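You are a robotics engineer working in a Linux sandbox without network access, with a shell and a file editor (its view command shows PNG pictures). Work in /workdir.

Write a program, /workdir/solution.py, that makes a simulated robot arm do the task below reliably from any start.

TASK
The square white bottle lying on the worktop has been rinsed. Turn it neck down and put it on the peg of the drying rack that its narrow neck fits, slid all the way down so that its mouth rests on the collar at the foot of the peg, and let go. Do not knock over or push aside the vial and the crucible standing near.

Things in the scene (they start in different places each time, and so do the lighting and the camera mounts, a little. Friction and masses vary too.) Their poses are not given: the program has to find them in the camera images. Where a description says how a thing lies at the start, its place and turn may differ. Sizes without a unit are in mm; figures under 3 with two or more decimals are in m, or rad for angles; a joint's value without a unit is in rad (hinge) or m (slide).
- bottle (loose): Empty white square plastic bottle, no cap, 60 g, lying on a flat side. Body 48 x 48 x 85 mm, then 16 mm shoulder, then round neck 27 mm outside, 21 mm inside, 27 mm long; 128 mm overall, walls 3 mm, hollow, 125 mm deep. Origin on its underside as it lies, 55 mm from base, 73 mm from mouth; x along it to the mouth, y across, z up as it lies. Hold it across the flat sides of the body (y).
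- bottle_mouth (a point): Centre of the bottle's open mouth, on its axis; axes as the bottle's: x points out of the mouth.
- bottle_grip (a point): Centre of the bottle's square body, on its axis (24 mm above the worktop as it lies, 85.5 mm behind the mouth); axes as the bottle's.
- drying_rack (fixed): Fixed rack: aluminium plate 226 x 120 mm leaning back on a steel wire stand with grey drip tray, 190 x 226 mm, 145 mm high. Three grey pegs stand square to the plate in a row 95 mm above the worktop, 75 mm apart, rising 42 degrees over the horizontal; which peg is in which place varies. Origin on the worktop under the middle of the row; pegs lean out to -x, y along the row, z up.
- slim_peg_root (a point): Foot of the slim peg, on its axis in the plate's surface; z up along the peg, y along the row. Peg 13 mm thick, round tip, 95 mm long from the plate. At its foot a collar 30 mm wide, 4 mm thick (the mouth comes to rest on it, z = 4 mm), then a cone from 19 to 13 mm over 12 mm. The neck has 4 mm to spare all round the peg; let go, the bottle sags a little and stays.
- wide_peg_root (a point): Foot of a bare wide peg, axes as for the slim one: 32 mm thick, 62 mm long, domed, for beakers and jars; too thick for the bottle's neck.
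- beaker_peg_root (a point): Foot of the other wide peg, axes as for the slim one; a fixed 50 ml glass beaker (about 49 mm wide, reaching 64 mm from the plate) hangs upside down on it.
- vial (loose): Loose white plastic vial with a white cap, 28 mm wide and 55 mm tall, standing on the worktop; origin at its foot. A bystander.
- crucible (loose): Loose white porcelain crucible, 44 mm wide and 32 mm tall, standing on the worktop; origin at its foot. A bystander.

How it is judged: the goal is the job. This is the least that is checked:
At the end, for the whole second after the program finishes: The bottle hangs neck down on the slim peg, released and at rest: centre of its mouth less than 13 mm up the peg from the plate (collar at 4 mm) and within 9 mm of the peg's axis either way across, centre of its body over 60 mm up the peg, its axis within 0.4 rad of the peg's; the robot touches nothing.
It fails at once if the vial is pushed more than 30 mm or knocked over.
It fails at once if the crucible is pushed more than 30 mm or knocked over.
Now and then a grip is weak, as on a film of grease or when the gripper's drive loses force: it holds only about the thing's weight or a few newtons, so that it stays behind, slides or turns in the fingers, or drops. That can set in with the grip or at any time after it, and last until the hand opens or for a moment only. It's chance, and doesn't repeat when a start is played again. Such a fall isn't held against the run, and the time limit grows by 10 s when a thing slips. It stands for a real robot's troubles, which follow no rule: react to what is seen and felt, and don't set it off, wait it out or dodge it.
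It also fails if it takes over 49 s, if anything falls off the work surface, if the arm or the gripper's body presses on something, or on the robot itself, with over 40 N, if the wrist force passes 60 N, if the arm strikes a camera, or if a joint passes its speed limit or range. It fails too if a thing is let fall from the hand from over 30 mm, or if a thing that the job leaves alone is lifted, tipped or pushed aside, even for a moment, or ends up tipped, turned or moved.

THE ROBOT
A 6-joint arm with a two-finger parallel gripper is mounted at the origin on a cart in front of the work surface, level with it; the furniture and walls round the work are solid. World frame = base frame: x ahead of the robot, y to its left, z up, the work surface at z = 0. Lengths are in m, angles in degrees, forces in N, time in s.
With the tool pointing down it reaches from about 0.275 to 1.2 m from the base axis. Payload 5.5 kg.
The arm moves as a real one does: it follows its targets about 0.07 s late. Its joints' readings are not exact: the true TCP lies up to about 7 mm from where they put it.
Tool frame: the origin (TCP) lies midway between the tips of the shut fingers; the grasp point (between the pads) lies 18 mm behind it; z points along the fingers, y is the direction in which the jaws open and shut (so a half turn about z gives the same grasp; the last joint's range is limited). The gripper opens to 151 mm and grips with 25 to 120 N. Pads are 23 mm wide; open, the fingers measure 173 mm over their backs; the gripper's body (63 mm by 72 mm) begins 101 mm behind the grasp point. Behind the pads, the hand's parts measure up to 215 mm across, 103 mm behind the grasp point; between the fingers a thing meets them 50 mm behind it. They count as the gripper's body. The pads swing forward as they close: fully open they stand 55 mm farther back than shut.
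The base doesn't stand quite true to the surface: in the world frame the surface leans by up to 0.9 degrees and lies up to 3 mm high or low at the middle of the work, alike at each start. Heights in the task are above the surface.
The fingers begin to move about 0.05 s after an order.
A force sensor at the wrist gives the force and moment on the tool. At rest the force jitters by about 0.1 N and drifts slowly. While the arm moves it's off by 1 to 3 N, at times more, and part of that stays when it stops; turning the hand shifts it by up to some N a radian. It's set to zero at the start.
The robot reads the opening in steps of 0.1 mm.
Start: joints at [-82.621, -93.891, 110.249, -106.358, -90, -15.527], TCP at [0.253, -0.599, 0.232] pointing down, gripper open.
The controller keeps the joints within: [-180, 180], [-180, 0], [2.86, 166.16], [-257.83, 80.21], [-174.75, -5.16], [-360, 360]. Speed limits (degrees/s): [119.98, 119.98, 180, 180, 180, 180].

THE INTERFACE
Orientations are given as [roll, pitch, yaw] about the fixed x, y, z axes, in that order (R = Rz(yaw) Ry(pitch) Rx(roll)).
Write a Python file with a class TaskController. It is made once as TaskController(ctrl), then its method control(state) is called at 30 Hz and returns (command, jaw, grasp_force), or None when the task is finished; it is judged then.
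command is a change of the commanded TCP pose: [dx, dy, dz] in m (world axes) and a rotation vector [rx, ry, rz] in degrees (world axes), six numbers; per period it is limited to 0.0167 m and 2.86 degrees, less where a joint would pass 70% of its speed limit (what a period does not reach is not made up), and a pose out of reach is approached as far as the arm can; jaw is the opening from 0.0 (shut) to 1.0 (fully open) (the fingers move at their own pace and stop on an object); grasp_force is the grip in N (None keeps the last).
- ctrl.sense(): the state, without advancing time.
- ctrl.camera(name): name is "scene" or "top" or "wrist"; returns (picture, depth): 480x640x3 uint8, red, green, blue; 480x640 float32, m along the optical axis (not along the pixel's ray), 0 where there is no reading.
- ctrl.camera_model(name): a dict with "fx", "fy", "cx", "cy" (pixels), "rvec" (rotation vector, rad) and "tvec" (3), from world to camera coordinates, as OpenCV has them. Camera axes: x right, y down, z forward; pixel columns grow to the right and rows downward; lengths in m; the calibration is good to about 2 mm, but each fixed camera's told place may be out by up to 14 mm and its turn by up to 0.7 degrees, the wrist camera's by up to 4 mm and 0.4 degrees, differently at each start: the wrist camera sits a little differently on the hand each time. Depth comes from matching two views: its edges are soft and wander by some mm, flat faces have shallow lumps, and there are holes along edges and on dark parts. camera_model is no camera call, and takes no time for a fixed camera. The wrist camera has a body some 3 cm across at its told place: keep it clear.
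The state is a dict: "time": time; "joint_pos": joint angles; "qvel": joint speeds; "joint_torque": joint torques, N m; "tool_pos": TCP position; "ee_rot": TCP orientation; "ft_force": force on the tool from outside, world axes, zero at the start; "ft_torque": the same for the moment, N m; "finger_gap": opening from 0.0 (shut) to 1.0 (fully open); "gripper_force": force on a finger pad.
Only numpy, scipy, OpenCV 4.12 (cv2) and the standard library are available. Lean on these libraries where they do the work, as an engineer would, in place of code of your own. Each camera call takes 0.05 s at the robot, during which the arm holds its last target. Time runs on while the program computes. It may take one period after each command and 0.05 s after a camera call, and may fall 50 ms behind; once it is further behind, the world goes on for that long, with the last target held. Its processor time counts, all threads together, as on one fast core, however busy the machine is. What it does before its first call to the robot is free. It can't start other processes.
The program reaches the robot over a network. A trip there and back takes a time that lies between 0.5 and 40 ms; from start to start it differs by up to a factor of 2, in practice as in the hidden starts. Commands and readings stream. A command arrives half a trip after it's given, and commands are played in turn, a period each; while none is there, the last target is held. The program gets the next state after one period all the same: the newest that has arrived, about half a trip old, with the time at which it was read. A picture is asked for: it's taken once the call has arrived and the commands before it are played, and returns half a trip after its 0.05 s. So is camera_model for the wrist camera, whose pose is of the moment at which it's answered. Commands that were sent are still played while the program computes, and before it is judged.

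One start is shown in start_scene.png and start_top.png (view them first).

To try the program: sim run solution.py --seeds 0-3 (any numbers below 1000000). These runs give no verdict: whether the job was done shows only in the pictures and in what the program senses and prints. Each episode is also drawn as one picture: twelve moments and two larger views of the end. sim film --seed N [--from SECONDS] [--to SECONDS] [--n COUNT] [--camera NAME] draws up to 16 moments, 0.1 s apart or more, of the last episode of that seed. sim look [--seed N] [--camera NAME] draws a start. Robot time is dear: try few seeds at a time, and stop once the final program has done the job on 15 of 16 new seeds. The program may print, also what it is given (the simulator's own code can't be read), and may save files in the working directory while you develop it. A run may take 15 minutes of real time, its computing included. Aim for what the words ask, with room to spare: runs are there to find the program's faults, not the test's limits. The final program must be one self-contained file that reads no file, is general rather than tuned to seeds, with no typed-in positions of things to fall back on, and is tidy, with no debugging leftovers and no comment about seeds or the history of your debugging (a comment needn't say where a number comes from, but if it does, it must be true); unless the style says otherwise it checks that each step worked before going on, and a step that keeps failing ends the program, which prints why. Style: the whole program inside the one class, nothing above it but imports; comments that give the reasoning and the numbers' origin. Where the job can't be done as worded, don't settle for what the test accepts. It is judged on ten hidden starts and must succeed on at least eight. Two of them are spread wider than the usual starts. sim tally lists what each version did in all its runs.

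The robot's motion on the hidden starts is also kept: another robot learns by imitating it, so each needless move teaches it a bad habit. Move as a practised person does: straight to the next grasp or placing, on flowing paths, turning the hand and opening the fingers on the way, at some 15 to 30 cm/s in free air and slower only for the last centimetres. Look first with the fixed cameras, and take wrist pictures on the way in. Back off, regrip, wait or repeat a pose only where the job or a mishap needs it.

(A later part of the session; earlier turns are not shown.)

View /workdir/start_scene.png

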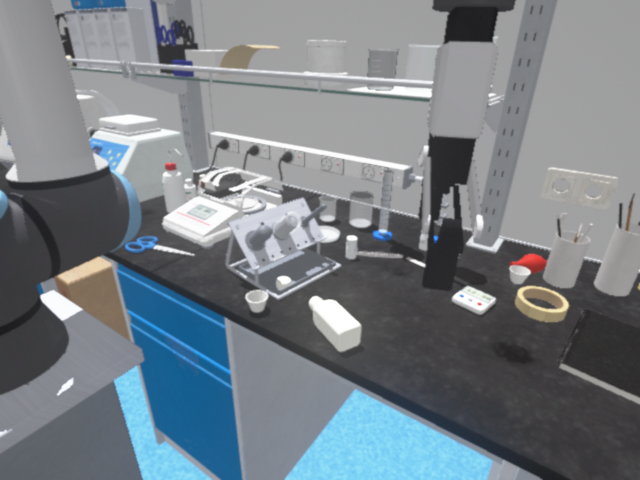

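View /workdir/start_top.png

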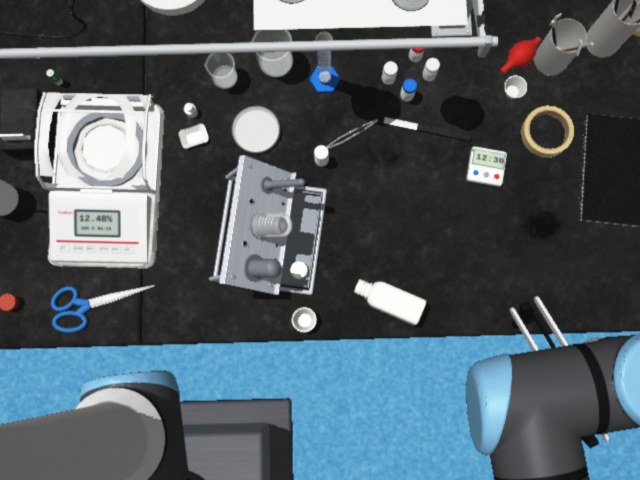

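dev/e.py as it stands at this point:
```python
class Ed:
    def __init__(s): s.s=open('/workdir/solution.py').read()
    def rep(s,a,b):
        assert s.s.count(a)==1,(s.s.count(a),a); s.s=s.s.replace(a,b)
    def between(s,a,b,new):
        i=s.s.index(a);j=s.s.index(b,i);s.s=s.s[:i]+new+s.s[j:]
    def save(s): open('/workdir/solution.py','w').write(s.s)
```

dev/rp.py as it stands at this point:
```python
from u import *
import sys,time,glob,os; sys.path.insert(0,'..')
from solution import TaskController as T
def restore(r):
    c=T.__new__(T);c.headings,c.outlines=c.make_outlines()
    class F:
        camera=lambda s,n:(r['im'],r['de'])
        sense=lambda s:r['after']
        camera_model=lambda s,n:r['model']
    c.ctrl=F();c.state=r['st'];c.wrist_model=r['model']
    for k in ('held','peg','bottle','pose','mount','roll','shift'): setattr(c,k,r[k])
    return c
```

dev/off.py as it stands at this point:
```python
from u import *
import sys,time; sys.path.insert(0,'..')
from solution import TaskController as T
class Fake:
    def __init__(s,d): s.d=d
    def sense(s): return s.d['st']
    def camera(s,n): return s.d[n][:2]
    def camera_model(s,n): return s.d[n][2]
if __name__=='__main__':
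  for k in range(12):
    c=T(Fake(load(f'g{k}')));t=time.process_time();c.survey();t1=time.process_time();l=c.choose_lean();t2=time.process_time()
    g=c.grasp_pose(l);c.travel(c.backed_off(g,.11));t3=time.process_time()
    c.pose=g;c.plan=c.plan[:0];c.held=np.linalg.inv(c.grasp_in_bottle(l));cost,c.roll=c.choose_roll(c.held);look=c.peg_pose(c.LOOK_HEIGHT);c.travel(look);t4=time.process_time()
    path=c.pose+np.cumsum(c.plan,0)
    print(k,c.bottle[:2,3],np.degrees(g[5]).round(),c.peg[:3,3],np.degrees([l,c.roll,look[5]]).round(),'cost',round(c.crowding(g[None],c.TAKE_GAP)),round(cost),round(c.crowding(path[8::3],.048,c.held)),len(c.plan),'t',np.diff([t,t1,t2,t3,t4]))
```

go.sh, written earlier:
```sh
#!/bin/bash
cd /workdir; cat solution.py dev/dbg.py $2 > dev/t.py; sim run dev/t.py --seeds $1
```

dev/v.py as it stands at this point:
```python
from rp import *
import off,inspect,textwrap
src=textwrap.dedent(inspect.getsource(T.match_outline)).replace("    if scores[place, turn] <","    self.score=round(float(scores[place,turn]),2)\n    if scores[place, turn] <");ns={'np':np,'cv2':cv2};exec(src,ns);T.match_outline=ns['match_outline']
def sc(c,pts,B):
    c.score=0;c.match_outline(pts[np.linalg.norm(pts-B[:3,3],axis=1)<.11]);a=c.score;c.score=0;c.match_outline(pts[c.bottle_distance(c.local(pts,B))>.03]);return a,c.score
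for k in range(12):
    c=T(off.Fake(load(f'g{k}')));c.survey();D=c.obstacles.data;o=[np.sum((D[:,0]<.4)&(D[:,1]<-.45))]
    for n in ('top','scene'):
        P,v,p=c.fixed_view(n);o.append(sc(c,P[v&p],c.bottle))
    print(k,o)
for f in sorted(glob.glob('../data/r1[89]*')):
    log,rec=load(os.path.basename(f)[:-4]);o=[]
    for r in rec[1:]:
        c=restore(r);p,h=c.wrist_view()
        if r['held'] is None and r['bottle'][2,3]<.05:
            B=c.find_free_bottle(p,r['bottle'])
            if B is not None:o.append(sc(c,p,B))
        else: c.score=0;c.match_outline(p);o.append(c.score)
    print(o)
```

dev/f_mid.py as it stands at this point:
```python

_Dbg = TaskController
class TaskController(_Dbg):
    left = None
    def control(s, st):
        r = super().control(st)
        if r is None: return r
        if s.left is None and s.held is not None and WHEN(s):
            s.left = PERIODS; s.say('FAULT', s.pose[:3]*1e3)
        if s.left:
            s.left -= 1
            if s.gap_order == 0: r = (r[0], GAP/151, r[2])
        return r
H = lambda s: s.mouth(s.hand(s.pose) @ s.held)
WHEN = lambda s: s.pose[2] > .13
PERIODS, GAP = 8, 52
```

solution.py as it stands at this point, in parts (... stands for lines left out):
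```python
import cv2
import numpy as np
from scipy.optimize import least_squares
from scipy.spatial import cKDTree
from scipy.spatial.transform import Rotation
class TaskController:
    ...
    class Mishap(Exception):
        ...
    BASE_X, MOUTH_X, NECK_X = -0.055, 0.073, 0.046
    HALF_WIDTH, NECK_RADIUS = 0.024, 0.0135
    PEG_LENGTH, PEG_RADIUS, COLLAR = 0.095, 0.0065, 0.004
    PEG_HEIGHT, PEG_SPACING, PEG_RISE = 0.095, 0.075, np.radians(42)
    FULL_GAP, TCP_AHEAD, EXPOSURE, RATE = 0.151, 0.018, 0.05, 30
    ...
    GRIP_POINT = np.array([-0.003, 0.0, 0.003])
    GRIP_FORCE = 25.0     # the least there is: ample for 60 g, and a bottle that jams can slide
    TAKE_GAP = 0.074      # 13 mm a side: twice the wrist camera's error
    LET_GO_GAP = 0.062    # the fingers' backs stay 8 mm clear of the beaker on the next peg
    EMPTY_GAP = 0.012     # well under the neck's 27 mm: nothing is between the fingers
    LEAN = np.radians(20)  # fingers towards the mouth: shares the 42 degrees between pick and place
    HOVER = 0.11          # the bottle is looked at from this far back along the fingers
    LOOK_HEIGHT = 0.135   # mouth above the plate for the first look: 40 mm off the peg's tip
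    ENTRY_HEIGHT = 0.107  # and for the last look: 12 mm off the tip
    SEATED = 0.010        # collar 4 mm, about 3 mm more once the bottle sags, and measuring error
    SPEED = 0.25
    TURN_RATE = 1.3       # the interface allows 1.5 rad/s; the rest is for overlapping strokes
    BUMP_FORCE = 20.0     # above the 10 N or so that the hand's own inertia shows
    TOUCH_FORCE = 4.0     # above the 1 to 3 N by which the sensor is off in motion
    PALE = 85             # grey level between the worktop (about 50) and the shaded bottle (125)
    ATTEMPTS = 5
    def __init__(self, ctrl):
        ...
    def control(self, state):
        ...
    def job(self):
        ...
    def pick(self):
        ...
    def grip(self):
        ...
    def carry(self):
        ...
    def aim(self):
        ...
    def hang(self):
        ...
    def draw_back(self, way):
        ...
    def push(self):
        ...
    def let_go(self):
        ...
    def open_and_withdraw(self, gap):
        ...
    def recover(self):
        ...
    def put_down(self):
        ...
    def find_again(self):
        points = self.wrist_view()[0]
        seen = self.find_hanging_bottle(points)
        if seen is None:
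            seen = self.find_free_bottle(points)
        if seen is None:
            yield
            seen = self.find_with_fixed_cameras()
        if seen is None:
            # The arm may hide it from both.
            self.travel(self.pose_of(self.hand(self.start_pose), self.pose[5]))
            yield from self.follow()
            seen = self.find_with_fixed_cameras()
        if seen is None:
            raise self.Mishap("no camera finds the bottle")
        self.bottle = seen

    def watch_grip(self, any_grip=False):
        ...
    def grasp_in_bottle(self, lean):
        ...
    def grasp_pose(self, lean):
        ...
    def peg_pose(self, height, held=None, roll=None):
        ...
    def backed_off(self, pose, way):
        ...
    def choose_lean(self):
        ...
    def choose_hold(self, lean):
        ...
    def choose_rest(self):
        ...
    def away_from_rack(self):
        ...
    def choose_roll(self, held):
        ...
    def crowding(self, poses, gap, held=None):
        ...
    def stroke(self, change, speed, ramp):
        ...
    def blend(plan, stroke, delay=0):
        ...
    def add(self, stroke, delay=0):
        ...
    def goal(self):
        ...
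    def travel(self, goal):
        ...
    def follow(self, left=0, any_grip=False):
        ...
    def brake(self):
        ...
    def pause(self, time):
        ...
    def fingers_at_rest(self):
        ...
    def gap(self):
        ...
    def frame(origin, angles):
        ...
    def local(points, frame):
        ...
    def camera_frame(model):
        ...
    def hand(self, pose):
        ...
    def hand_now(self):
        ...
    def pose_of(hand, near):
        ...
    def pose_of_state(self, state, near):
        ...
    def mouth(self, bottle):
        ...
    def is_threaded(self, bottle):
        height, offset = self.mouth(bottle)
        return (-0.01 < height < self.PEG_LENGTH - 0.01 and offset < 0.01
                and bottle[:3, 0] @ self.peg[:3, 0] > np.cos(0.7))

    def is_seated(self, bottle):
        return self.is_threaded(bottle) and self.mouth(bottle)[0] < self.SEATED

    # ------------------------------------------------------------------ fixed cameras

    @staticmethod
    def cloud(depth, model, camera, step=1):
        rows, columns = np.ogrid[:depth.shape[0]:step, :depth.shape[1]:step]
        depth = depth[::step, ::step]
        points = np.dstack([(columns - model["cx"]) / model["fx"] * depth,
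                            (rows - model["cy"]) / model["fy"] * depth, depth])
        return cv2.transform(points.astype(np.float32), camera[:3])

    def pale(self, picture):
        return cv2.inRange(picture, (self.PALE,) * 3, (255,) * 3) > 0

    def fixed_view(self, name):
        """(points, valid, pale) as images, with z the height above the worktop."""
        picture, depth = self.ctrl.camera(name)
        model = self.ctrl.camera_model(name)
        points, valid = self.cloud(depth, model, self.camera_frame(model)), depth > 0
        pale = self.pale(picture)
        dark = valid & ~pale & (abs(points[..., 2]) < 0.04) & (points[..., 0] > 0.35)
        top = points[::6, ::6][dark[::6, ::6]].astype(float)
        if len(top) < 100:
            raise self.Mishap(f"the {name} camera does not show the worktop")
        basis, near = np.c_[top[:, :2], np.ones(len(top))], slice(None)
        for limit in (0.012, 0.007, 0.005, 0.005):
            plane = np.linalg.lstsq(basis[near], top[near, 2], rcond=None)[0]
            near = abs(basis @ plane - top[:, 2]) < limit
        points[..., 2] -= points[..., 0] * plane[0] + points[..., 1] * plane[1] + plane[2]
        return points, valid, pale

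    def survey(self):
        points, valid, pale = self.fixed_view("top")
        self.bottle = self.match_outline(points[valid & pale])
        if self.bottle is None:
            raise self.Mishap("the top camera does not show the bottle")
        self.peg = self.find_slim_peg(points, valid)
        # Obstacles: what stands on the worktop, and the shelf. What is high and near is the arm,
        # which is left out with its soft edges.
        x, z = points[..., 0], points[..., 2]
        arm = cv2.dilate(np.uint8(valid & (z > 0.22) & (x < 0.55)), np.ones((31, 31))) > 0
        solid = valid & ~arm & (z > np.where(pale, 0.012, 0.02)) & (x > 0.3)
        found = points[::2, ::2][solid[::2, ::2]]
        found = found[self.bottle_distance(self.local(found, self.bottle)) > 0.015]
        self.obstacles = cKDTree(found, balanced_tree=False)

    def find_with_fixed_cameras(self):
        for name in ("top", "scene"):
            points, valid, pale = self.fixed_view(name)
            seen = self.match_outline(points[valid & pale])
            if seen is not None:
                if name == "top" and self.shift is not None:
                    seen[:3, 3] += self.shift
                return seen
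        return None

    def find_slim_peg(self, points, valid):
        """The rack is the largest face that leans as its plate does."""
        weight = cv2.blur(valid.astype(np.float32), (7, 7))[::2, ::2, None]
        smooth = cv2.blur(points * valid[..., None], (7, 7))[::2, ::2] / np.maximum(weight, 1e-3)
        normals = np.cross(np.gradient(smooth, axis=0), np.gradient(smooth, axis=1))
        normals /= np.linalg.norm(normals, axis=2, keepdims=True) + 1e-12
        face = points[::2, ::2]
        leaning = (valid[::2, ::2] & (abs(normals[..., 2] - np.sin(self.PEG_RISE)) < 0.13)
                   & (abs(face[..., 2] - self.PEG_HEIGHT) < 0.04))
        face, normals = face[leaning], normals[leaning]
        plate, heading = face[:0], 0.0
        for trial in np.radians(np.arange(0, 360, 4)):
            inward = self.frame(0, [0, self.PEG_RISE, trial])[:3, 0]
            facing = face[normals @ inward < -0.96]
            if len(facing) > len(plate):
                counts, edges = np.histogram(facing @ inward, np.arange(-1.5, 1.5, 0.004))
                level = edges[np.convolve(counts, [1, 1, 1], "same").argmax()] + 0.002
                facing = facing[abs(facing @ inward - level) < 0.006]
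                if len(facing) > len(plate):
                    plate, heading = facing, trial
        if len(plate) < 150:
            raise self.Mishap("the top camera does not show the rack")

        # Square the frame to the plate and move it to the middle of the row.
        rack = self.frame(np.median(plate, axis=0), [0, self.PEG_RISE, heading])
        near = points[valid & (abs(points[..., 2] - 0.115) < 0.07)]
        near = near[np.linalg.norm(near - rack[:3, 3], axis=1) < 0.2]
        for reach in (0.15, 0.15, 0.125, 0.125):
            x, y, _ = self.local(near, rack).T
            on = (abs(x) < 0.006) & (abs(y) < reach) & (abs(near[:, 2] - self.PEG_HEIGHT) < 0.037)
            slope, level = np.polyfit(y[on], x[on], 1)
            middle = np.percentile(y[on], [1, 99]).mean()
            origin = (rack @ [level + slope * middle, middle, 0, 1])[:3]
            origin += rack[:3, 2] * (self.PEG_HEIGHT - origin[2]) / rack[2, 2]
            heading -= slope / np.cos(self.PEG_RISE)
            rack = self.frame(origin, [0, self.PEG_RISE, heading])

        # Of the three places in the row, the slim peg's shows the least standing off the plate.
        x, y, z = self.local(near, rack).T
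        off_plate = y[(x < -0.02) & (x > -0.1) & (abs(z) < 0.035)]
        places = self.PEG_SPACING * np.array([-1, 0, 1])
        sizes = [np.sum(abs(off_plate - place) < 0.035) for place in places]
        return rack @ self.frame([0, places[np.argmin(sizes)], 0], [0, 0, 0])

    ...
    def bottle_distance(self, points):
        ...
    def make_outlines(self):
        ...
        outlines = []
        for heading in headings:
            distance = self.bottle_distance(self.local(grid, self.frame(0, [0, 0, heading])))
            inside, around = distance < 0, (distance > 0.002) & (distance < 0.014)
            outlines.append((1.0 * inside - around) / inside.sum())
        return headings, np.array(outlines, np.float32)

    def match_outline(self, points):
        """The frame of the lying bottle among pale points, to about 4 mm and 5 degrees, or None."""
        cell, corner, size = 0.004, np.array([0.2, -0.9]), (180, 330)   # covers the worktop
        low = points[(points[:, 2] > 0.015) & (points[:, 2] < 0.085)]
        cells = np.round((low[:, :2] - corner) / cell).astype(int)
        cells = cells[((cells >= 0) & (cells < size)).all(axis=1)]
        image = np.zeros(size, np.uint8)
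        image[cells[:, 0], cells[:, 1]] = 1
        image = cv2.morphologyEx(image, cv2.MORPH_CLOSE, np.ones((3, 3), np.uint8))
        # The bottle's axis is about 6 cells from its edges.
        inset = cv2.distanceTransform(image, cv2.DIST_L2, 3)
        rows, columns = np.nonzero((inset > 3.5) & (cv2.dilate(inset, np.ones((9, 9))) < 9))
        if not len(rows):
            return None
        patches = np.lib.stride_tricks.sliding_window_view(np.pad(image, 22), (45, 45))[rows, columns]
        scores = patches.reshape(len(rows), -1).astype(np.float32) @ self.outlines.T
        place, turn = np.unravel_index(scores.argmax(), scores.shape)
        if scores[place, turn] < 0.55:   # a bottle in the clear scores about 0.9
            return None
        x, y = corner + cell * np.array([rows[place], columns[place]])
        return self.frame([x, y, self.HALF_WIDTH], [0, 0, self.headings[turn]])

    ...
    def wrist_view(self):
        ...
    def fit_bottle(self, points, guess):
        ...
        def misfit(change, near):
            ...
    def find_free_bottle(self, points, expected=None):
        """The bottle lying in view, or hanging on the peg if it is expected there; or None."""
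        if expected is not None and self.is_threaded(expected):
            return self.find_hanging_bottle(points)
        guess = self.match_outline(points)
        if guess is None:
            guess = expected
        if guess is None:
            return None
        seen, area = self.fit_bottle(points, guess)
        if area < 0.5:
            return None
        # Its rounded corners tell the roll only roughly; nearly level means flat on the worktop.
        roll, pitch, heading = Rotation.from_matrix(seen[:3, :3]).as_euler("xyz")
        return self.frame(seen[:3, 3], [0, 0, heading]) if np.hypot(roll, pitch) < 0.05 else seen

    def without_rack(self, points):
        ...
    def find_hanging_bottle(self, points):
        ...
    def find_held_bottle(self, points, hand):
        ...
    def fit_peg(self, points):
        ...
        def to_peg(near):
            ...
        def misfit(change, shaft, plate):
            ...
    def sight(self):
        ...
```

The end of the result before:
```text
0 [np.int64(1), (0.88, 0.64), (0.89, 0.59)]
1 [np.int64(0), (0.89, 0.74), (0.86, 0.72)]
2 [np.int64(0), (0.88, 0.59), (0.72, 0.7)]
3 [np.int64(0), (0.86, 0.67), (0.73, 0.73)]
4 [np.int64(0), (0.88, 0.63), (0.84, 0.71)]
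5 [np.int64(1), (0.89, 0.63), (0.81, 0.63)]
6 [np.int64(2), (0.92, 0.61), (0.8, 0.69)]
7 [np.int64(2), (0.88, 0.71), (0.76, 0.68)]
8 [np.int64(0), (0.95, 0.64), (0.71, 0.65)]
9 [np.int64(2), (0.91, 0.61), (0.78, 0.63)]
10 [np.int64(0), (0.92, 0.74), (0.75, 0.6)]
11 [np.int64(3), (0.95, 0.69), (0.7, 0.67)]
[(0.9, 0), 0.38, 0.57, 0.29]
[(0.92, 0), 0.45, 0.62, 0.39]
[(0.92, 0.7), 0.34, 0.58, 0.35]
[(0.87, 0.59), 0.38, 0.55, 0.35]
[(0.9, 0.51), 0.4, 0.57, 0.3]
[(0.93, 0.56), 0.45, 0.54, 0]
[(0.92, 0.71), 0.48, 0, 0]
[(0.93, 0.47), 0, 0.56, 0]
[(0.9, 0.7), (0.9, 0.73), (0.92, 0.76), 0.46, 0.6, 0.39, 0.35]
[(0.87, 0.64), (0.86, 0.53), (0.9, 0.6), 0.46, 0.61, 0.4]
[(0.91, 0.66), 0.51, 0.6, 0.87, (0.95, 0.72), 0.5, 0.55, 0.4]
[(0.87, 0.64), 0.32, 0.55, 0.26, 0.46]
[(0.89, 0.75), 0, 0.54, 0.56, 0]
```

```bash
cd /workdir/dev; python3 - <<'E'
from e import Ed
e=Ed()
e.between('''    def fixed_view''','''        points, valid = self.cloud''','''    def top_view(self):
        """(points, valid, pale) as images, with z the height above the worktop."""
        picture, depth = self.ctrl.camera("top")
        model = self.ctrl.camera_model("top")
''')
e.rep('f"the {name} camera does not show the worktop"','"the top camera does not show the worktop"')
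e.rep('''        points, valid, pale = self.fixed_view("top")
        self.bottle = self.match_outline(points[valid & pale])
        if self.bottle is None:
            raise self.Mishap("the top camera does not show the bottle")
        self.peg = self.find_slim_peg(points, valid)
''','''        points, valid, pale = self.top_view()
        self.peg = self.find_slim_peg(points, valid)
        self.bottle = self.match_outline(points[valid & pale])
        if self.bottle is None:
            raise self.Mishap("the top camera does not show the bottle")
''')
e.between('''    def find_with_fixed_cameras''','''    def find_slim_peg''','''    def find_from_above(self):
        points, valid, pale = self.top_view()
        return self.match_outline(points[valid & pale] + (0.0 if self.shift is None else self.shift))

''')
e.s=e.s.replace('find_with_fixed_cameras','find_from_above').replace("# The arm may hide it from both.","# The arm may hide it from the top camera.").replace("-- fixed cameras","-- top camera")
e.rep('''        cells = np.round((low[:, :2]''','''        # The plate's lower part is a pale strip of much the bottle's height and width.
        x, y, z = self.local(low, self.peg).T
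        low = low[(abs(x) > 0.015) | (abs(y) > 0.2) | (abs(z) > 0.075)]
        cells = np.round((low[:, :2]''')
e.rep('''        guess = self.match_outline(points)
        if guess is None:
''','''        if expected is not None:
            points = points[np.linalg.norm(points - expected[:3, 3], axis=1) < 0.13]
        guess = self.match_outline(points)
        if guess is None:
''')
e.save()
E
sed -i "s/for n in ('top','scene'):/if 1:/; s/c.fixed_view(n)/c.top_view()/" v.py; cat >> v.py <<'E'
for f in sorted(glob.glob('../data/r1[89]*')):
    log,rec=load(os.path.basename(f)[:-4]);c=restore(rec[0]);c.survey();P,v,p=c.top_view();print(sc(c,P[v&p],c.bottle),end='')
E
python3 v.py
```

```text
0 [np.int64(1), (0.88, 0.64)]
1 [np.int64(0), (0.89, 0.74)]
2 [np.int64(0), (0.88, 0.59)]
3 [np.int64(0), (0.86, 0.67)]
4 [np.int64(0), (0.88, 0.63)]
5 [np.int64(1), (0.89, 0.63)]
6 [np.int64(2), (0.92, 0.64)]
7 [np.int64(2), (0.88, 0.71)]
8 [np.int64(0), (0.95, 0.64)]
9 [np.int64(2), (0.91, 0.61)]
10 [np.int64(0), (0.92, 0.74)]
11 [np.int64(3), (0.95, 0.69)]
[(0.9, 0), 0.25, 0, 0]
[(0.92, 0), 0, 0, 0]
[(0.92, 0), 0, 0, 0]
[(0.87, 0.35), 0.25, 0, 0]
[(0.9, 0.24), 0.17, 0, 0]
[(0.93, 0), 0.23, 0, 0]
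[(0.92, 0.42), 0, 0, 0]
[(0.93, 0.47), 0, 0, 0]
[(0.9, 0.25), (0.9, 0.4), (0.92, 0.35), 0, 0, 0, 0]
[(0.87, 0.27), (0.86, 0.17), (0.9, 0.26), 0.25, 0.23, 0]
[(0.91, 0.14), 0.15, 0.15, 0.87, (0.95, 0.15), 0.14, 0.15, 0]
[(0.87, 0.32), 0.32, 0.12, 0.26, 0.46]
[(0.89, 0.27), 0, 0, 0, 0]
(0.91, 0.63)(0.92, 0.59)(0.91, 0.67)(0.94, 0.66)(0.94, 0.68)(0.91, 0.66)(0.92, 0.63)(0.94, 0.65)(0.91, 0.64)(0.89, 0.65)(0.94, 0.6)(0.9, 0.61)(0.9, 0.59)
```

```bash
cd /workdir/dev; cat > v2.py <<'E'
from rp import *
import off
ims=[]
for k in (0,1,3,7,10,11):
    d=load(f'g{k}');c=T(off.Fake(d));c.survey();P,v,p=c.top_view();q=P[v&p];B=c.match_outline(q[c.bottle_distance(c.local(q,c.bottle))>.03]);print(B[:3,3])
    im=d['top'][0][...,::-1].copy();L=c.local(P,B);im[(c.bottle_distance(L*[1,1,0])<0)&v&p&(P[...,2]>.015)&(P[...,2]<.085)]=(0,0,255);ims.append(im)
cv2.imwrite('../m.png',np.vstack([np.hstack(ims[:3]),np.hstack(ims[3:])]))
E
python3 v2.py
```

View /workdir/m.png

```text
[0.728 0.032 0.024]
[0.708 0.052 0.024]
[0.724 0.036 0.024]
[0.712 0.036 0.024]
[0.712 0.04  0.024]
[0.696 0.036 0.024]
```

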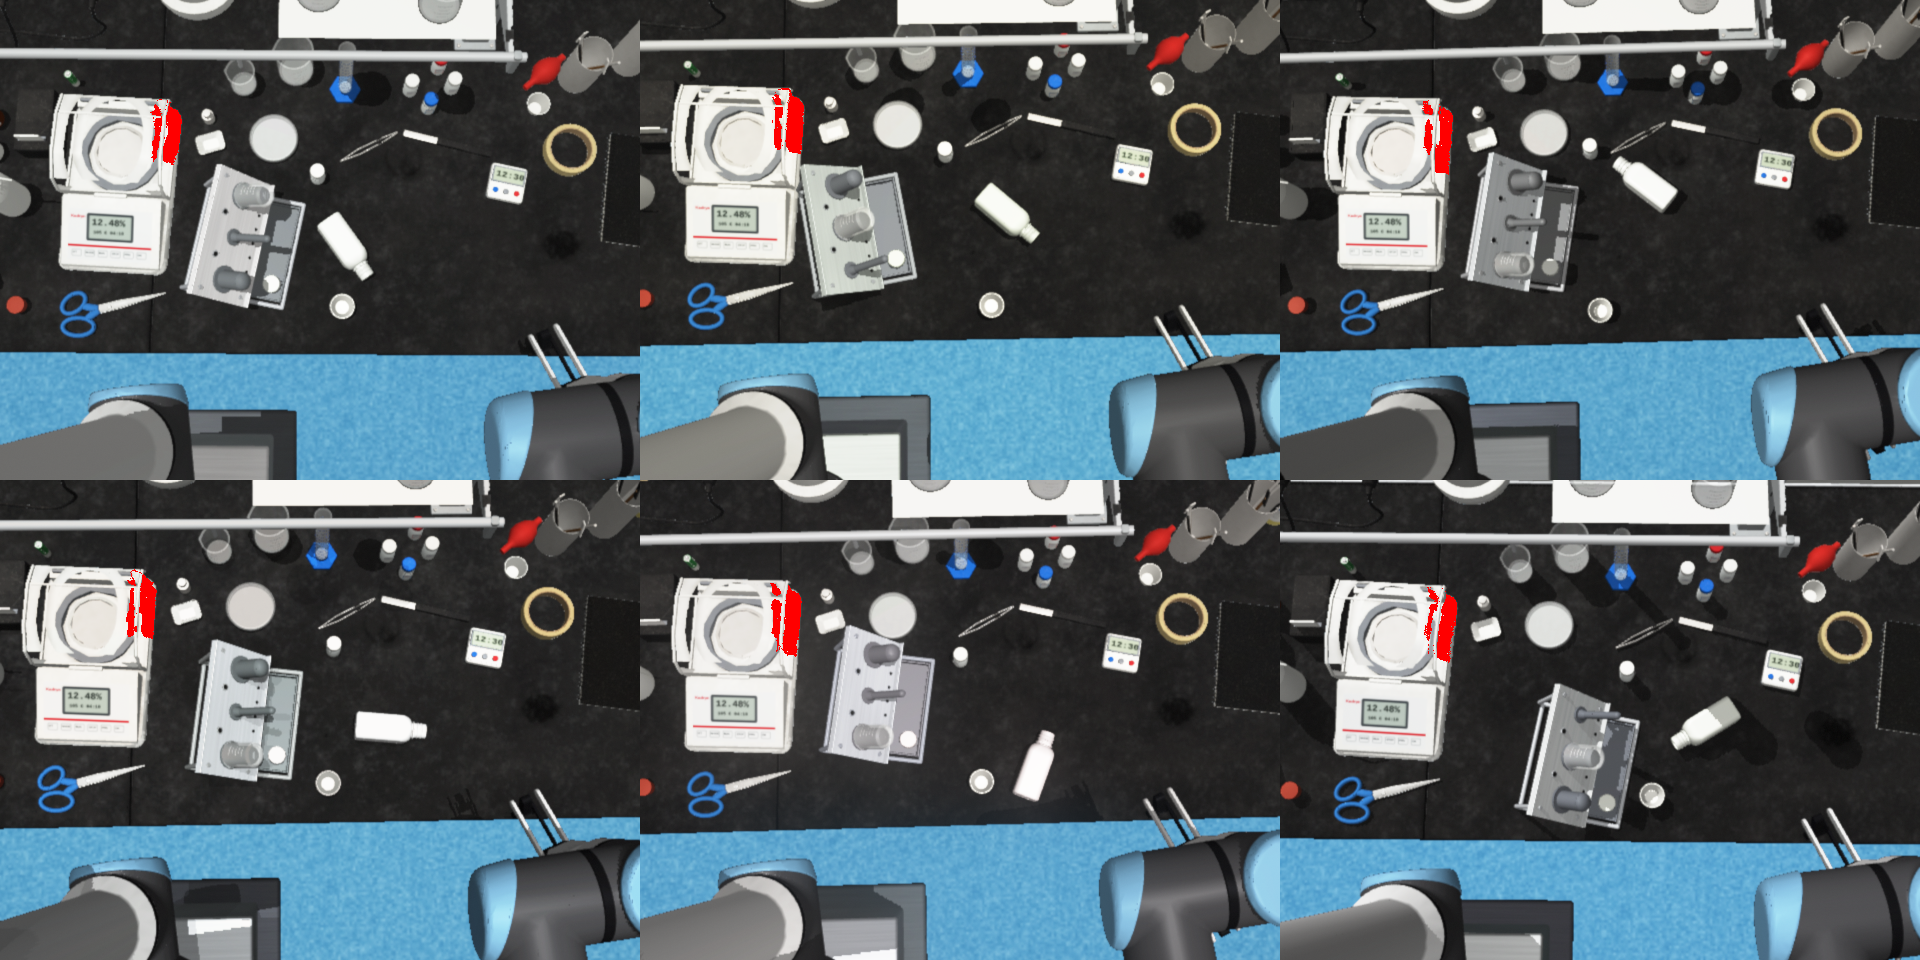

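```bash
cd /workdir/dev; python3 - <<'E'
from e import Ed
e=Ed()
e.between('''        # The bottle's axis is about 6''','''        if not len(rows)''','''        # Try the cells well inside a blob, unless it is a big thing: the bottle fills about 330.
        _, blobs, sizes, _ = cv2.connectedComponentsWithStats(image)
        inset = cv2.distanceTransform(image, cv2.DIST_L2, 3)
        rows, columns = np.nonzero((inset > 3.5) & (sizes[blobs, cv2.CC_STAT_AREA] < 1500))
''')
e.save()
E
python3 v.py | tr '\n' ' '; echo; ./go.sh 31,34,39,54 2>&1 | grep -v -E "drift|printed" | cut -c1-150
```

```text
0 [np.int64(1), (0.88, 0.5)] 1 [np.int64(0), (0.89, 0.59)] 2 [np.int64(0), (0.88, 0.59)] 3 [np.int64(0), (0.86, 0.6)] 4 [np.int64(0), (0.88, 0.55)] 5 [np.int64(1), (0.89, 0.54)] 6 [np.int64(2), (0.92, 0.64)] 7 [np.int64(2), (0.88, 0.51)] 8 [np.int64(0), (0.95, 0.54)] 9 [np.int64(2), (0.91, 0.49)] 10 [np.int64(0), (0.92, 0.64)] 11 [np.int64(3), (0.95, 0.57)] [(0.9, 0), 0.25, 0, 0] [(0.92, 0), 0, 0, 0] [(0.92, 0), 0, 0, 0] [(0.87, 0.35), 0.25, 0, 0] [(0.9, 0.24), 0.17, 0, 0] [(0.93, 0), 0.23, 0, 0] [(0.92, 0.42), 0, 0, 0] [(0.93, 0.47), 0, 0, 0] [(0.9, 0.25), (0.9, 0.4), (0.92, 0.35), 0, 0, 0, 0] [(0.87, 0.27), (0.86, 0.17), (0.9, 0.26), 0.25, 0.23, 0] [(0.91, 0.14), 0.15, 0.15, 0.87, (0.95, 0.15), 0.14, 0.15, 0] [(0.87, 0.32), 0.32, 0.12, 0.26, 0.46] [(0.89, 0.27), 0, 0, 0, 0] (0.91, 0.48)(0.92, 0.59)(0.91, 0.5)(0.94, 0.53)(0.94, 0.65)(0.91, 0.55)(0.92, 0.59)(0.94, 0.5)(0.91, 0.55)(0.89, 0.65)(0.94, 0.6)(0.9, 0.61)(0.9, 0.49)
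seed 31: ran (10.37 s, 0.06 s of it while the program computed)
  peaks (forces smoothed over 0.04 s; joint_speed as a share of its limit): {'wrist_N': 5.1, 'joint_speed': 0.56}
    /workdir/data/r19713_2277_610.pkl
      0.00 lean 20.0
      0.00 travel 64 turn -113.0 roll 0.0 crowd 0 len 0.41/0.41
      2.10 fit [ 455.9 -306.4   24.5   -0.7   -1.   177.6] area 1.00 moved [ 4.1 -1.6  0.5 -0.7 -1.  -2.4]
      2.10 hold 0.0 0.074
      3.43 travel 63 turn -89.0 roll 0.0 crowd 0 len 0.29/0.26
      5.39 fit [  2.2   3.2   4.  179.7 -19.1   0.4] area 0.90 moved [ 0.4 -3.2 -0.  -0.2 -0.9 -0.4]
      5.42 peg (array([ 617.6, -140. ,   91.5,    1.2,   42. ,   90.2]), 'moved', array([ 3.4, -5.9, -2.4,  0. ,  0. ,  1.3]))
      5.97 fit [  2.1   3.3   4.  179.1 -19.    0.9] area 0.88 moved [-0.1 -0.1  0.  -0.5 -0.1 -0.5]
      6.01 peg (array([ 617.5, -140.4,   91.3,    1.1,   42. ,   90. ]), 'moved', array([-0.2,  0.1, -0.4,  0. , -0. , -0.1]))
      8.01 push True mouth [2.8 0.1] Fmax [1.2 1.5 1.2] end [-4.6  0.9  0.9]
      9.07 fit [ 616.4 -205.7  134.2   -0.7   31.9   89.4] area 0.98 moved [ 0.7  0.9 -0.9 -1.4 -1.4 -0.3]
      9.07 hung [5.4 1.1] [ -1.3 -10.   -0.3]
    Done: the mouth is 5.4 mm up the peg.
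seed 34: ran (9.7 s, 0.06 s of it while the program computed)
  peaks (forces smoothed over 0.04 s; joint_speed as a share of its limit): {'wrist_N': 5.52, 'joint_speed': 0.38}
    /workdir/data/r19713_2279_246.pkl
      0.00 lean 20.0
      0.00 travel 47 turn 77.0 roll 0.0 crowd 0 len 0.25/0.25
      1.53 fit [ 460.2 -433.    24.9    0.3    0.6   15. ] area 1.00 moved [-0.  -1.   0.9  0.3  0.6  5. ]
      1.53 hold 0.0 0.074
      2.87 travel 60 turn 79.0 roll 0.0 crowd 0 len 0.28/0.25
      4.72 fit [  1.1  -1.7   4.1 179.9 -20.6   0.7] area 0.92 moved [-0.6  1.7 -0.4  0.1  0.6 -0.7]
      4.76 peg (array([ 497.3, -157.3,   95.6,    0. ,   41.8,   94.5]), 'moved', array([-5.6,  1.1, -5.4, -0. , -0.2,  0. ]))
      5.24 fit [   1.1   -1.5    4.1 -179.9  -20.6    0.4] area 0.91 moved [-0.  -0.3 -0.   0.1 -0.   0.3]
      5.28 peg (array([ 497.2, -157.3,   95.5,    0.3,   41.7,   94.9]), 'moved', array([ 0.1,  0.1, -0. , -0. , -0.1,  0.3]))
      7.31 push True mouth [2.6 0.1] Fmax [1.4 0.9 1. ] end [-4.8  1.5  0.6]
      8.40 fit [ 501.4 -222.5  138.1   -0.7   31.9   93.5] area 1.00 moved [ 0.6  1.2 -0.9 -0.3 -1.2 -1.1]
      8.40 hung [5.1 0.8] [-0.1 -9.8 -1.1]
    Done: the mouth is 5.1 mm up the peg.
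seed 39: ran (10.55 s, 0.05 s of it while the program computed)
  peaks (forces smoothed over 0.04 s; joint_speed as a share of its limit): {'wrist_N': 6.87, 'joint_speed': 0.51}
    /workdir/data/r19713_2281_119.pkl
      0.00 lean 15.0
      0.00 travel 70 turn -113.0 roll 0.0 crowd 0 len 0.46/0.46
      2.29 fit [ 497.6 -251.8   22.9   -0.1   -0.8 -178.1] area 0.99 moved [ 2.4 -0.2 -1.1 -0.1 -0.8  1.9]
      2.29 hold 0.0 0.074
      3.62 travel 65 turn -96.0 roll 0.0 crowd 0 len 0.22/0.21
      5.64 fit [  3.2   1.2   4.  179.7 -14.2  -0.2] area 0.88 moved [ 1.1 -1.2 -0.  -0.3 -0.8  0.2]
      5.67 peg (array([510.2, -90.1,  91.9,   0.7,  42.3,  86.8]), 'moved', array([-0.5, -8. , -3.2,  0. ,  0.3,  0.7]))
      6.20 fit [  3.    1.3   3.9 179.6 -14.2   0.2] area 0.88 moved [-0.2 -0.1  0.  -0.1 -0.  -0.3]
      6.23 peg (array([510.1, -90.5,  91.9,   0.6,  42.2,  86.8]), 'moved', array([-0.4,  0.1, -0.2, -0. , -0. , -0. ]))
      8.20 push True mouth [3.4 0.1] Fmax [0.9 0.9 0.7] end [-5.9  1.5  0.7]
      9.25 fit [ 505.5 -156.3  135.9    1.2   32.    86.9] area 0.99 moved [ 0.5  0.7 -0.9  0.5 -1.7  0.2]
      9.25 hung [6.5 1.6] [  0.5 -10.3   0.2]
    Done: the mouth is 6.5 mm up the peg.
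seed 54: ran (10.29 s, 0.06 s of it while the program computed)
  peaks (forces smoothed over 0.04 s; joint_speed as a share of its limit): {'wrist_N': 5.66, 'joint_speed': 0.37}
    /workdir/data/r19713_2280_952.pkl
      0.00 lean 20.0
      0.00 travel 59 turn 47.0 roll 0.0 crowd 0 len 0.37/0.37
      1.93 fit [ 455.3 -297.8   20.4    0.5    0.7  -20.1] area 0.99 moved [-0.1 -1.9 -3.6  0.5  0.7 -0.1]
      1.93 hold 0.0 0.074
      3.27 travel 68 turn 102.0 roll 0.0 crowd 0 len 0.24/0.22
      5.39 fit [  1.8  -2.5   3.8 179.8 -20.6   0.1] area 0.91 moved [-0.1  2.5  0.1 -0.2  0.6 -0.1]
      5.42 peg (array([ 408.9, -120.5,   91.8,   -0.1,   42.1,   81.3]), 'moved', array([-2.2,  3.7, -1.3,  0. ,  0.1, -0.2]))
      5.91 fit [   1.7   -2.5    3.7 -180.   -20.6    0.3] area 0.91 moved [-0.1 -0.   0.   0.3  0.  -0.2]
      5.94 peg (array([ 410.3, -120.7,   92.5,   -0.6,   41.7,   80.6]), 'moved', array([-0.4, -1.5,  0.4,  0. , -0.4, -0.5]))
      7.91 push True mouth [3.3 0. ] Fmax [1.7 0.9 0.8] end [-4.7  1.1  1. ]
      8.99 fit [ 399.6 -186.2  134.8    2.6   31.7   81.5] area 1.00 moved [ 0.1  0.  -1.7  2.7 -1.4  0.6]
      8.99 hung [5.8 0.8] [  2.6 -10.    0.6]
    Done: the mouth is 5.8 mm up the peg.
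seed 31 drawn, picture: /workdir/pics/film_34_31.png
seed 34 drawn, picture: /workdir/pics/film_34_34.png
seed 39 drawn, picture: /workdir/pics/film_34_39.png
seed 54 drawn, picture: /workdir/pics/film_34_54.png
4 run
```

View /workdir/pics/film_34_54.png

```bash
cd /workdir/dev; python3 - <<'E'
from e import Ed
e=Ed()
e.rep("def match_outline(self, points):","def match_outline(self, points, least=0.7):")
e.rep("< 0.55:   # a bottle in the clear scores about 0.9","< least:   # the bottle scores about 0.9, other things up to 0.65")
e.rep("guess = self.match_outline(points)\n","guess = self.match_outline(points, least=0.45)   # the fit will tell\n")
e.save()
E
cat > f_putdown.py <<'E'

_Dbg = TaskController
class TaskController(_Dbg):
    n = 0; m = 0; k = 0
    def sight(s):
        yield from super().sight(); s.n += 1
        if s.n == 1: raise s.Mishap('TEST put down')
    def is_seated(s, b):
        r = super().is_seated(b)
        if r and s.m < 2: s.m += 1; return False
        return r
    def find_free_bottle(s, p, expected=None):
        if expected is None and not s.k: s.k = 1; return None
        return super().find_free_bottle(p, expected)
E
cat > f_tip.py <<'E'

_Dbg = TaskController
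class TaskController(_Dbg):
    n = 0
    def push(s):
        s.n += 1
        if s.n == 1: s.add(s.stroke(np.r_[s.peg[:3,1]*.010,0,0,0], .1, .1))
        return (yield from super().push())
E
(cat fault.py; cat <<'E'
WHEN = lambda s: s.pose[2] > .2
PERIODS, GAP = 3, 47.9
TaskController.GRIP_POINT = np.array([-.033, 0, .001])
E
) > f_turn.py
(cat fault.py; echo 'WHEN = lambda s: H(s)[0] < .103 and H(s)[1] < .01'; echo "PERIODS, GAP = 8, 52") > f_droptip.py
for a in "40 putdown" "42 tip" "43 turn" "44 droptip"; do set -- $a; echo "== $2"; ./go.sh $1 dev/f_$2.py | grep -v -E "drift|printed|hold 0.0" | cut -c1-150; done
```

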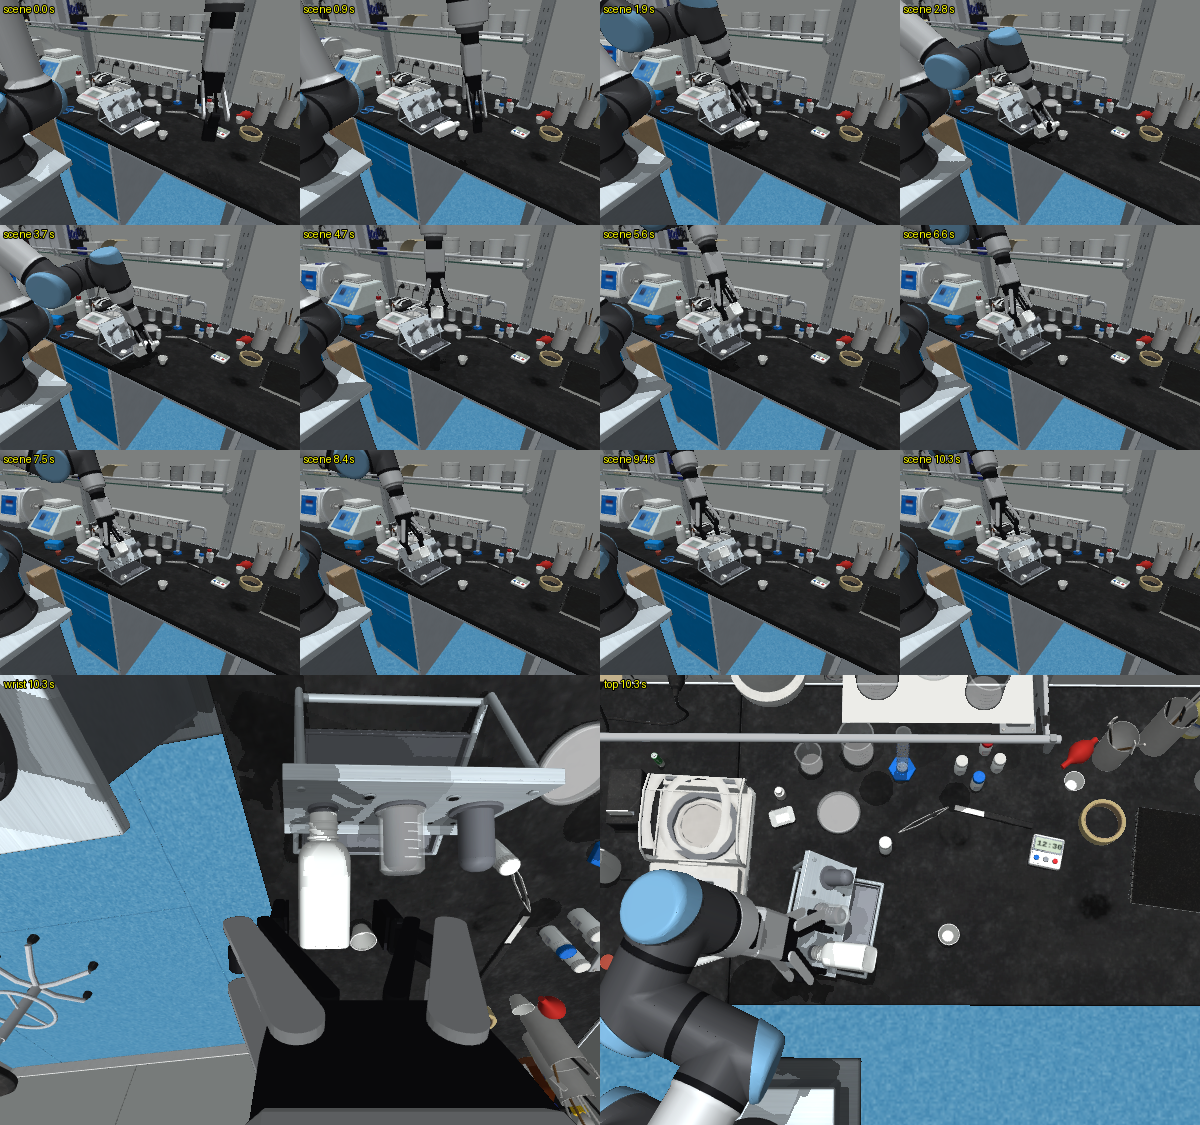

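```text
== putdown
seed 40: ran (22.28 s, 0.05 s of it while the program computed)
  peaks (forces smoothed over 0.04 s; joint_speed as a share of its limit): {'wrist_N': 26.12, 'joint_speed': 0.39}
    /workdir/data/r19795_2370_646.pkl
      0.00 lean 20.0
      0.00 travel 50 turn 37.0 roll 0.0 crowd 0 len 0.30/0.30
      1.57 fit [ 494.6 -405.6   18.8    0.1    1.1  -30.3] area 0.93 moved [ 3.1 -0.1 -5.2  0.1  1.1 -0.3]
      2.91 travel 71 turn 109.0 roll 0.0 crowd 0 len 0.26/0.23
      5.13 fit [  2.2  -3.2   3.8 180.  -21.1   0. ] area 0.92 moved [ 0.4  3.2  0.2 -0.   1.1 -0. ]
      5.17 peg (array([ 467.1, -177.2,   89.7,    1.7,   42.3,   81.6]), 'moved', array([-6.3,  6.5, -5.7,  0. ,  0.4,  1.8]))
    5.2 s: TEST put down.
      5.38 fit [   2.    -3.1    3.8 -179.9  -20.9   -0.6] area 0.93 moved [-0.2 -0.1 -0.  -0.1 -0.2  0.5]
      5.38 travel 36 turn -1.0 roll 0.0 crowd 0 len 0.18/0.18
      9.27 lean 20.0
      9.27 travel 24 turn 1.0 roll 0.0 crowd 0 len 0.03/0.03
      9.97 fit [ 495.3 -405.7   19.7    0.8    0.    78.7] area 1.00 moved [ 2.2  1.1 -4.3  0.8  0.  -1.3]
      11.31 travel 45 turn 2.0 roll 0.0 crowd 0 len 0.24/0.23
      12.67 fit [   1.5   -3.3    3.3 -179.1  -19.9   -0.6] area 0.84 moved [-0.5  3.3  0.4  0.7 -0.1  0.5]
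      12.70 peg (array([ 468.6, -177.8,   91. ,    1.4,   42.3,   81.2]), 'moved', array([-1.1, -1.6,  0.7,  0. , -0.1, -0.3]))
      13.22 fit [   1.4   -3.6    3.3 -179.   -20.1   -0.5] area 0.90 moved [-0.   0.3  0.   0.1  0.2 -0.1]
      13.25 peg (array([ 468.3, -178. ,   90.5,    1.4,   42. ,   81.2]), 'moved', array([ 0.1,  0.2, -0.5,  0. , -0.3,  0. ]))
      15.18 push True mouth [3.6 0. ] Fmax [1.  0.9 0.8] end [-4.8  0.8  1.1]
      16.23 fit [ 459.  -243.   133.9    3.1   32.2   81. ] area 1.01 moved [ 0.6 -1.  -0.8  1.9 -1.2  0.1]
    16.2 s: the bottle hangs short of the collar.
      17.16 fit [ 458.8 -243.1  134.     3.3   32.1   81.3] area 1.00 moved [ 0.9 -0.9 -0.9  1.9 -1.3  0.3]
      17.16 lean 20.0
      17.16 travel 19 turn -0.0 roll 0.0 crowd 0 len 0.03/0.03
      17.64 fit [ 458.7 -242.6  133.8    3.3   32.    81.5] area 0.99 moved [ 1.4 -0.7 -0.8  1.7 -1.4  0.5]
      19.84 push True mouth [4.3 0. ] Fmax [1.9 0.6 1.1] end [-4.6  1.2  0.1]
      20.93 fit [ 457.1 -242.5  134.1    0.9   32.4   80.4] area 1.01 moved [ 0.5  0.9 -0.6 -0.1 -1.  -0.4]
      20.93 hung [5.9 0.8] [-0.  -9.6 -0.4]
    Done: the mouth is 5.9 mm up the peg.
seed 40 drawn, picture: /workdir/pics/film_35_40.png
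1 run
== tip
seed 42: ran (11.52 s)
  peaks (forces smoothed over 0.04 s; joint_speed as a share of its limit): {'wrist_N': 20.43, 'joint_speed': 0.31}
    /workdir/data/r19878_2393_873.pkl
      0.01 lean 20.0
      0.01 travel 51 turn 67.0 roll 0.0 crowd 0 len 0.30/0.30
      1.62 fit [ 432.4 -344.2   25.5    0.1    0.6   -2.9] area 0.98 moved [ 0.4 -0.2  1.5  0.1  0.6 -2.9]
      2.96 travel 67 turn 98.0 roll 0.0 crowd 0 len 0.24/0.22
      5.05 fit [   1.1   -1.9    4.1 -179.6  -20.6   -0.3] area 0.91 moved [-0.5  1.9 -0.4  0.3  0.6  0.3]
      5.08 peg (array([ 457.4, -148.5,   95.5,    0.3,   41.7,   95.9]), 'moved', array([-3.3,  5. , -4.3, -0. , -0.3,  0.3]))
      5.58 fit [   1.1   -2.1    4.  -179.9  -20.5   -0.4] area 0.92 moved [ 0.   0.2  0.  -0.4 -0.   0.1]
      5.62 peg (array([ 457.6, -148.6,   95.6,    0.2,   41.4,   95.8]), 'moved', array([-0.1, -0.2, -0. , -0. , -0.3, -0.1]))
      6.05 push True mouth [92.2  9.9] Fmax [1.7 2.  1.1] end [-21.8   0.4   0.9]
      6.24 fit [   0.7   -1.7    4.  -179.9  -20.9    0.1] area 0.92 moved [-0.4 -0.4 -0.1  0.2  0.4 -0.5]
      6.28 peg (array([ 457.6, -148.1,   95.2,    0.2,   41.2,   95.8]), 'moved', array([ 0.7, -0. ,  0.1, -0. , -0.2, -0. ]))
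      6.70 fit [   0.6   -1.9    3.9 -179.9  -20.7    0.1] area 0.92 moved [-0.1  0.1  0.  -0.1 -0.2  0. ]
      6.73 peg (array([ 457.6, -148.7,   95.4,    0.2,   41.5,   95.9]), 'moved', array([-0.6,  0.1, -0.2,  0. ,  0.3,  0. ]))
      7.06 fit [   0.9   -1.8    4.  -180.   -20.7    0.1] area 0.92 moved [ 0.3 -0.   0.  -0.   0.  -0. ]
      7.09 peg (array([ 457.8, -148.8,   95.6,    0.2,   41.5,   95.8]), 'moved', array([-0.3, -0.2, -0. , -0. , -0. , -0. ]))
      9.12 push True mouth [2.6 0. ] Fmax [1.4 1.7 1.4] end [-4.6  1.   0.8]
      10.22 fit [ 464.6 -214.9  137.9    2.2   30.8   95.8] area 1.02 moved [ 0.9 -0.1 -1.6  2.  -2.1  0. ]
      10.22 hung [6.  1.2] [  2.  -10.6   0. ]
    Done: the mouth is 6.0 mm up the peg.
seed 42 drawn, picture: /workdir/pics/film_36_42.png
1 run
== turn
seed 43: ran (11.17 s, 0.06 s of it while the program computed)
  peaks (forces smoothed over 0.04 s; joint_speed as a share of its limit): {'wrist_N': 5.37, 'joint_speed': 0.46}
    /workdir/data/r19908_2416_625.pkl
      0.00 lean 20.0
      0.00 travel 66 turn 17.0 roll 0.0 crowd 0 len 0.43/0.43
      2.17 fit [ 537.5 -322.8   23.3   -0.9    0.8  -47.3] area 1.00 moved [ 3.1 -0.6 -0.7 -0.9  0.8  2.7]
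      3.50 travel 84 turn 146.0 roll 0.0 crowd 0 len 0.28/0.25
      4.60 FAULT [ 489.5 -300.9  206.5]
      6.16 fit [ 31.4   0.2  12.5 179.3 -20.7   0.6] area 0.99 moved [ 0.7 -0.2  0.  -0.5  0.7 -0.5]
      6.19 peg (array([ 404. , -121.9,   94.4,   -0.3,   42.6,   97.8]), 'moved', array([ 5.7, -2.4,  5.4, -0. ,  0.6, -0.3]))
      6.78 fit [ 31.1   0.   12.3 179.6 -20.7   0.7] area 0.99 moved [-0.3  0.1  0.   0.4 -0.  -0.2]
      6.81 peg (array([ 403.8, -120.6,   95.3,    0.2,   41.5,   98.5]), 'moved', array([ 0.4,  0. ,  1.6, -0. , -1.1,  0.5]))
      8.81 push True mouth [3.1 0.1] Fmax [2.  0.8 0.9] end [-4.9  1.2  0.1]
      9.87 fit [ 412.7 -186.   138.    -0.7   31.3   98.7] area 1.00 moved [ 0.2  0.9 -0.9 -1.  -1.5  0.2]
      9.87 hung [5.9 1.5] [ -1.  -10.1   0.2]
    Done: the mouth is 5.9 mm up the peg.
seed 43 drawn, picture: /workdir/pics/film_37_43.png
1 run
== droptip
seed 44: ran (20.88 s, 0.1 s of it while the program computed)
  peaks (forces smoothed over 0.04 s; joint_speed as a share of its limit): {'wrist_N': 6.17, 'joint_speed': 0.52}
    /workdir/data/r19937_2439_570.pkl
      0.00 lean 20.0
      0.00 travel 85 turn -173.0 roll 0.0 crowd 0 len 0.37/0.37
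      2.74 fit [ 530.4 -415.2   25.2    0.1   -0.3  119.3] area 1.01 moved [ 1.5  1.   1.2  0.1 -0.3 -0.7]
      4.08 travel 45 turn -35.0 roll 0.0 crowd 0 len 0.28/0.26
    4.6 s: the bottle slipped.
      5.57 fit [ 532.3 -423.8   25.5    0.6   -0.2  118.8] area 1.00 moved [ 0.1 -0.4  1.5  0.6 -0.2 -1.2]
      5.57 lean 20.0
      5.57 travel 21 turn 4.0 roll 0.0 crowd 0 len 0.06/0.06
      6.12 fit [ 532.7 -424.6   25.3    0.4   -0.4  119.1] area 1.00 moved [-0.8 -0.3  1.3  0.4 -0.4 -0.9]
      7.45 travel 45 turn -35.0 roll 0.0 crowd 0 len 0.28/0.27
      8.81 fit [   2.7   -2.9    4.1 -179.6  -19.8    0.3] area 0.88 moved [ 1.   2.9  0.1  0.5 -0.2 -0.3]
      8.84 peg (array([ 444.6, -139.7,   96.2,    1.3,   42.4,   86.5]), 'moved', array([ 0.7,  1.5,  0.6, -0. ,  0.4,  1.4]))
      9.36 fit [   2.7   -2.9    4.1 -179.5  -19.7   -0.1] area 0.95 moved [-0.1  0.   0.  -0.1 -0.1  0.3]
      9.39 peg (array([ 444.2, -139.2,   96.3,    1.2,   42.4,   86.4]), 'moved', array([ 0.3,  0.4,  0.3, -0. , -0.1, -0.1]))
      9.59 FAULT [ 438.9 -269.   218.6]
    10.0 s: the bottle slipped.
      11.65 fit [ 545.3 -266.    34.1  -16.4   10.5  140.8] area 0.00 moved [ 15.   -3.9  10.1 -16.4  10.5  10.8]
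      11.68 lean 20.0
      11.68 travel 41 turn 34.0 roll 0.0 crowd 0 len 0.22/0.22
      13.01 fit [ 555.5 -281.    35.4   -7.6   -8.7  126.3] area 1.00 moved [ 2.6 -1.5 11.4 -7.6 -8.7 -3.7]
      14.34 travel 51 turn -43.0 roll 0.0 crowd 0 len 0.25/0.24
      15.89 fit [  1.2  -2.7   4.  179.5 -20.5  -0.4] area 0.92 moved [-0.5  2.7 -0.4 -0.6  0.5  0.4]
      15.93 peg (array([ 444.7, -139.3,   96.5,    1. ,   42.2,   86.1]), 'moved', array([-0.3, -0.5,  0.2, -0. , -0.1, -0.2]))
      16.45 fit [  1.2  -2.6   4.  179.6 -20.6  -0.4] area 0.92 moved [ 0.1 -0.1  0.1  0.1  0.1 -0. ]
      16.48 peg (array([ 444.4, -139.2,   96.6,    1. ,   42.3,   86. ]), 'moved', array([ 0. ,  0.3,  0.1, -0. ,  0. , -0.1]))
      18.48 push True mouth [3.  0.1] Fmax [1.3 0.9 1.4] end [-5.1  1.5  1.1]
      19.53 fit [ 440.1 -204.5  140.6    1.8   32.1   86.4] area 1.01 moved [ 0.2 -0.4 -0.6  0.7 -1.6  0.5]
      19.53 hung [6.2 1.4] [  0.6 -10.2   0.5]
    Done: the mouth is 6.2 mm up the peg.
seed 44 drawn, picture: /workdir/pics/film_38_44.png
1 run
```

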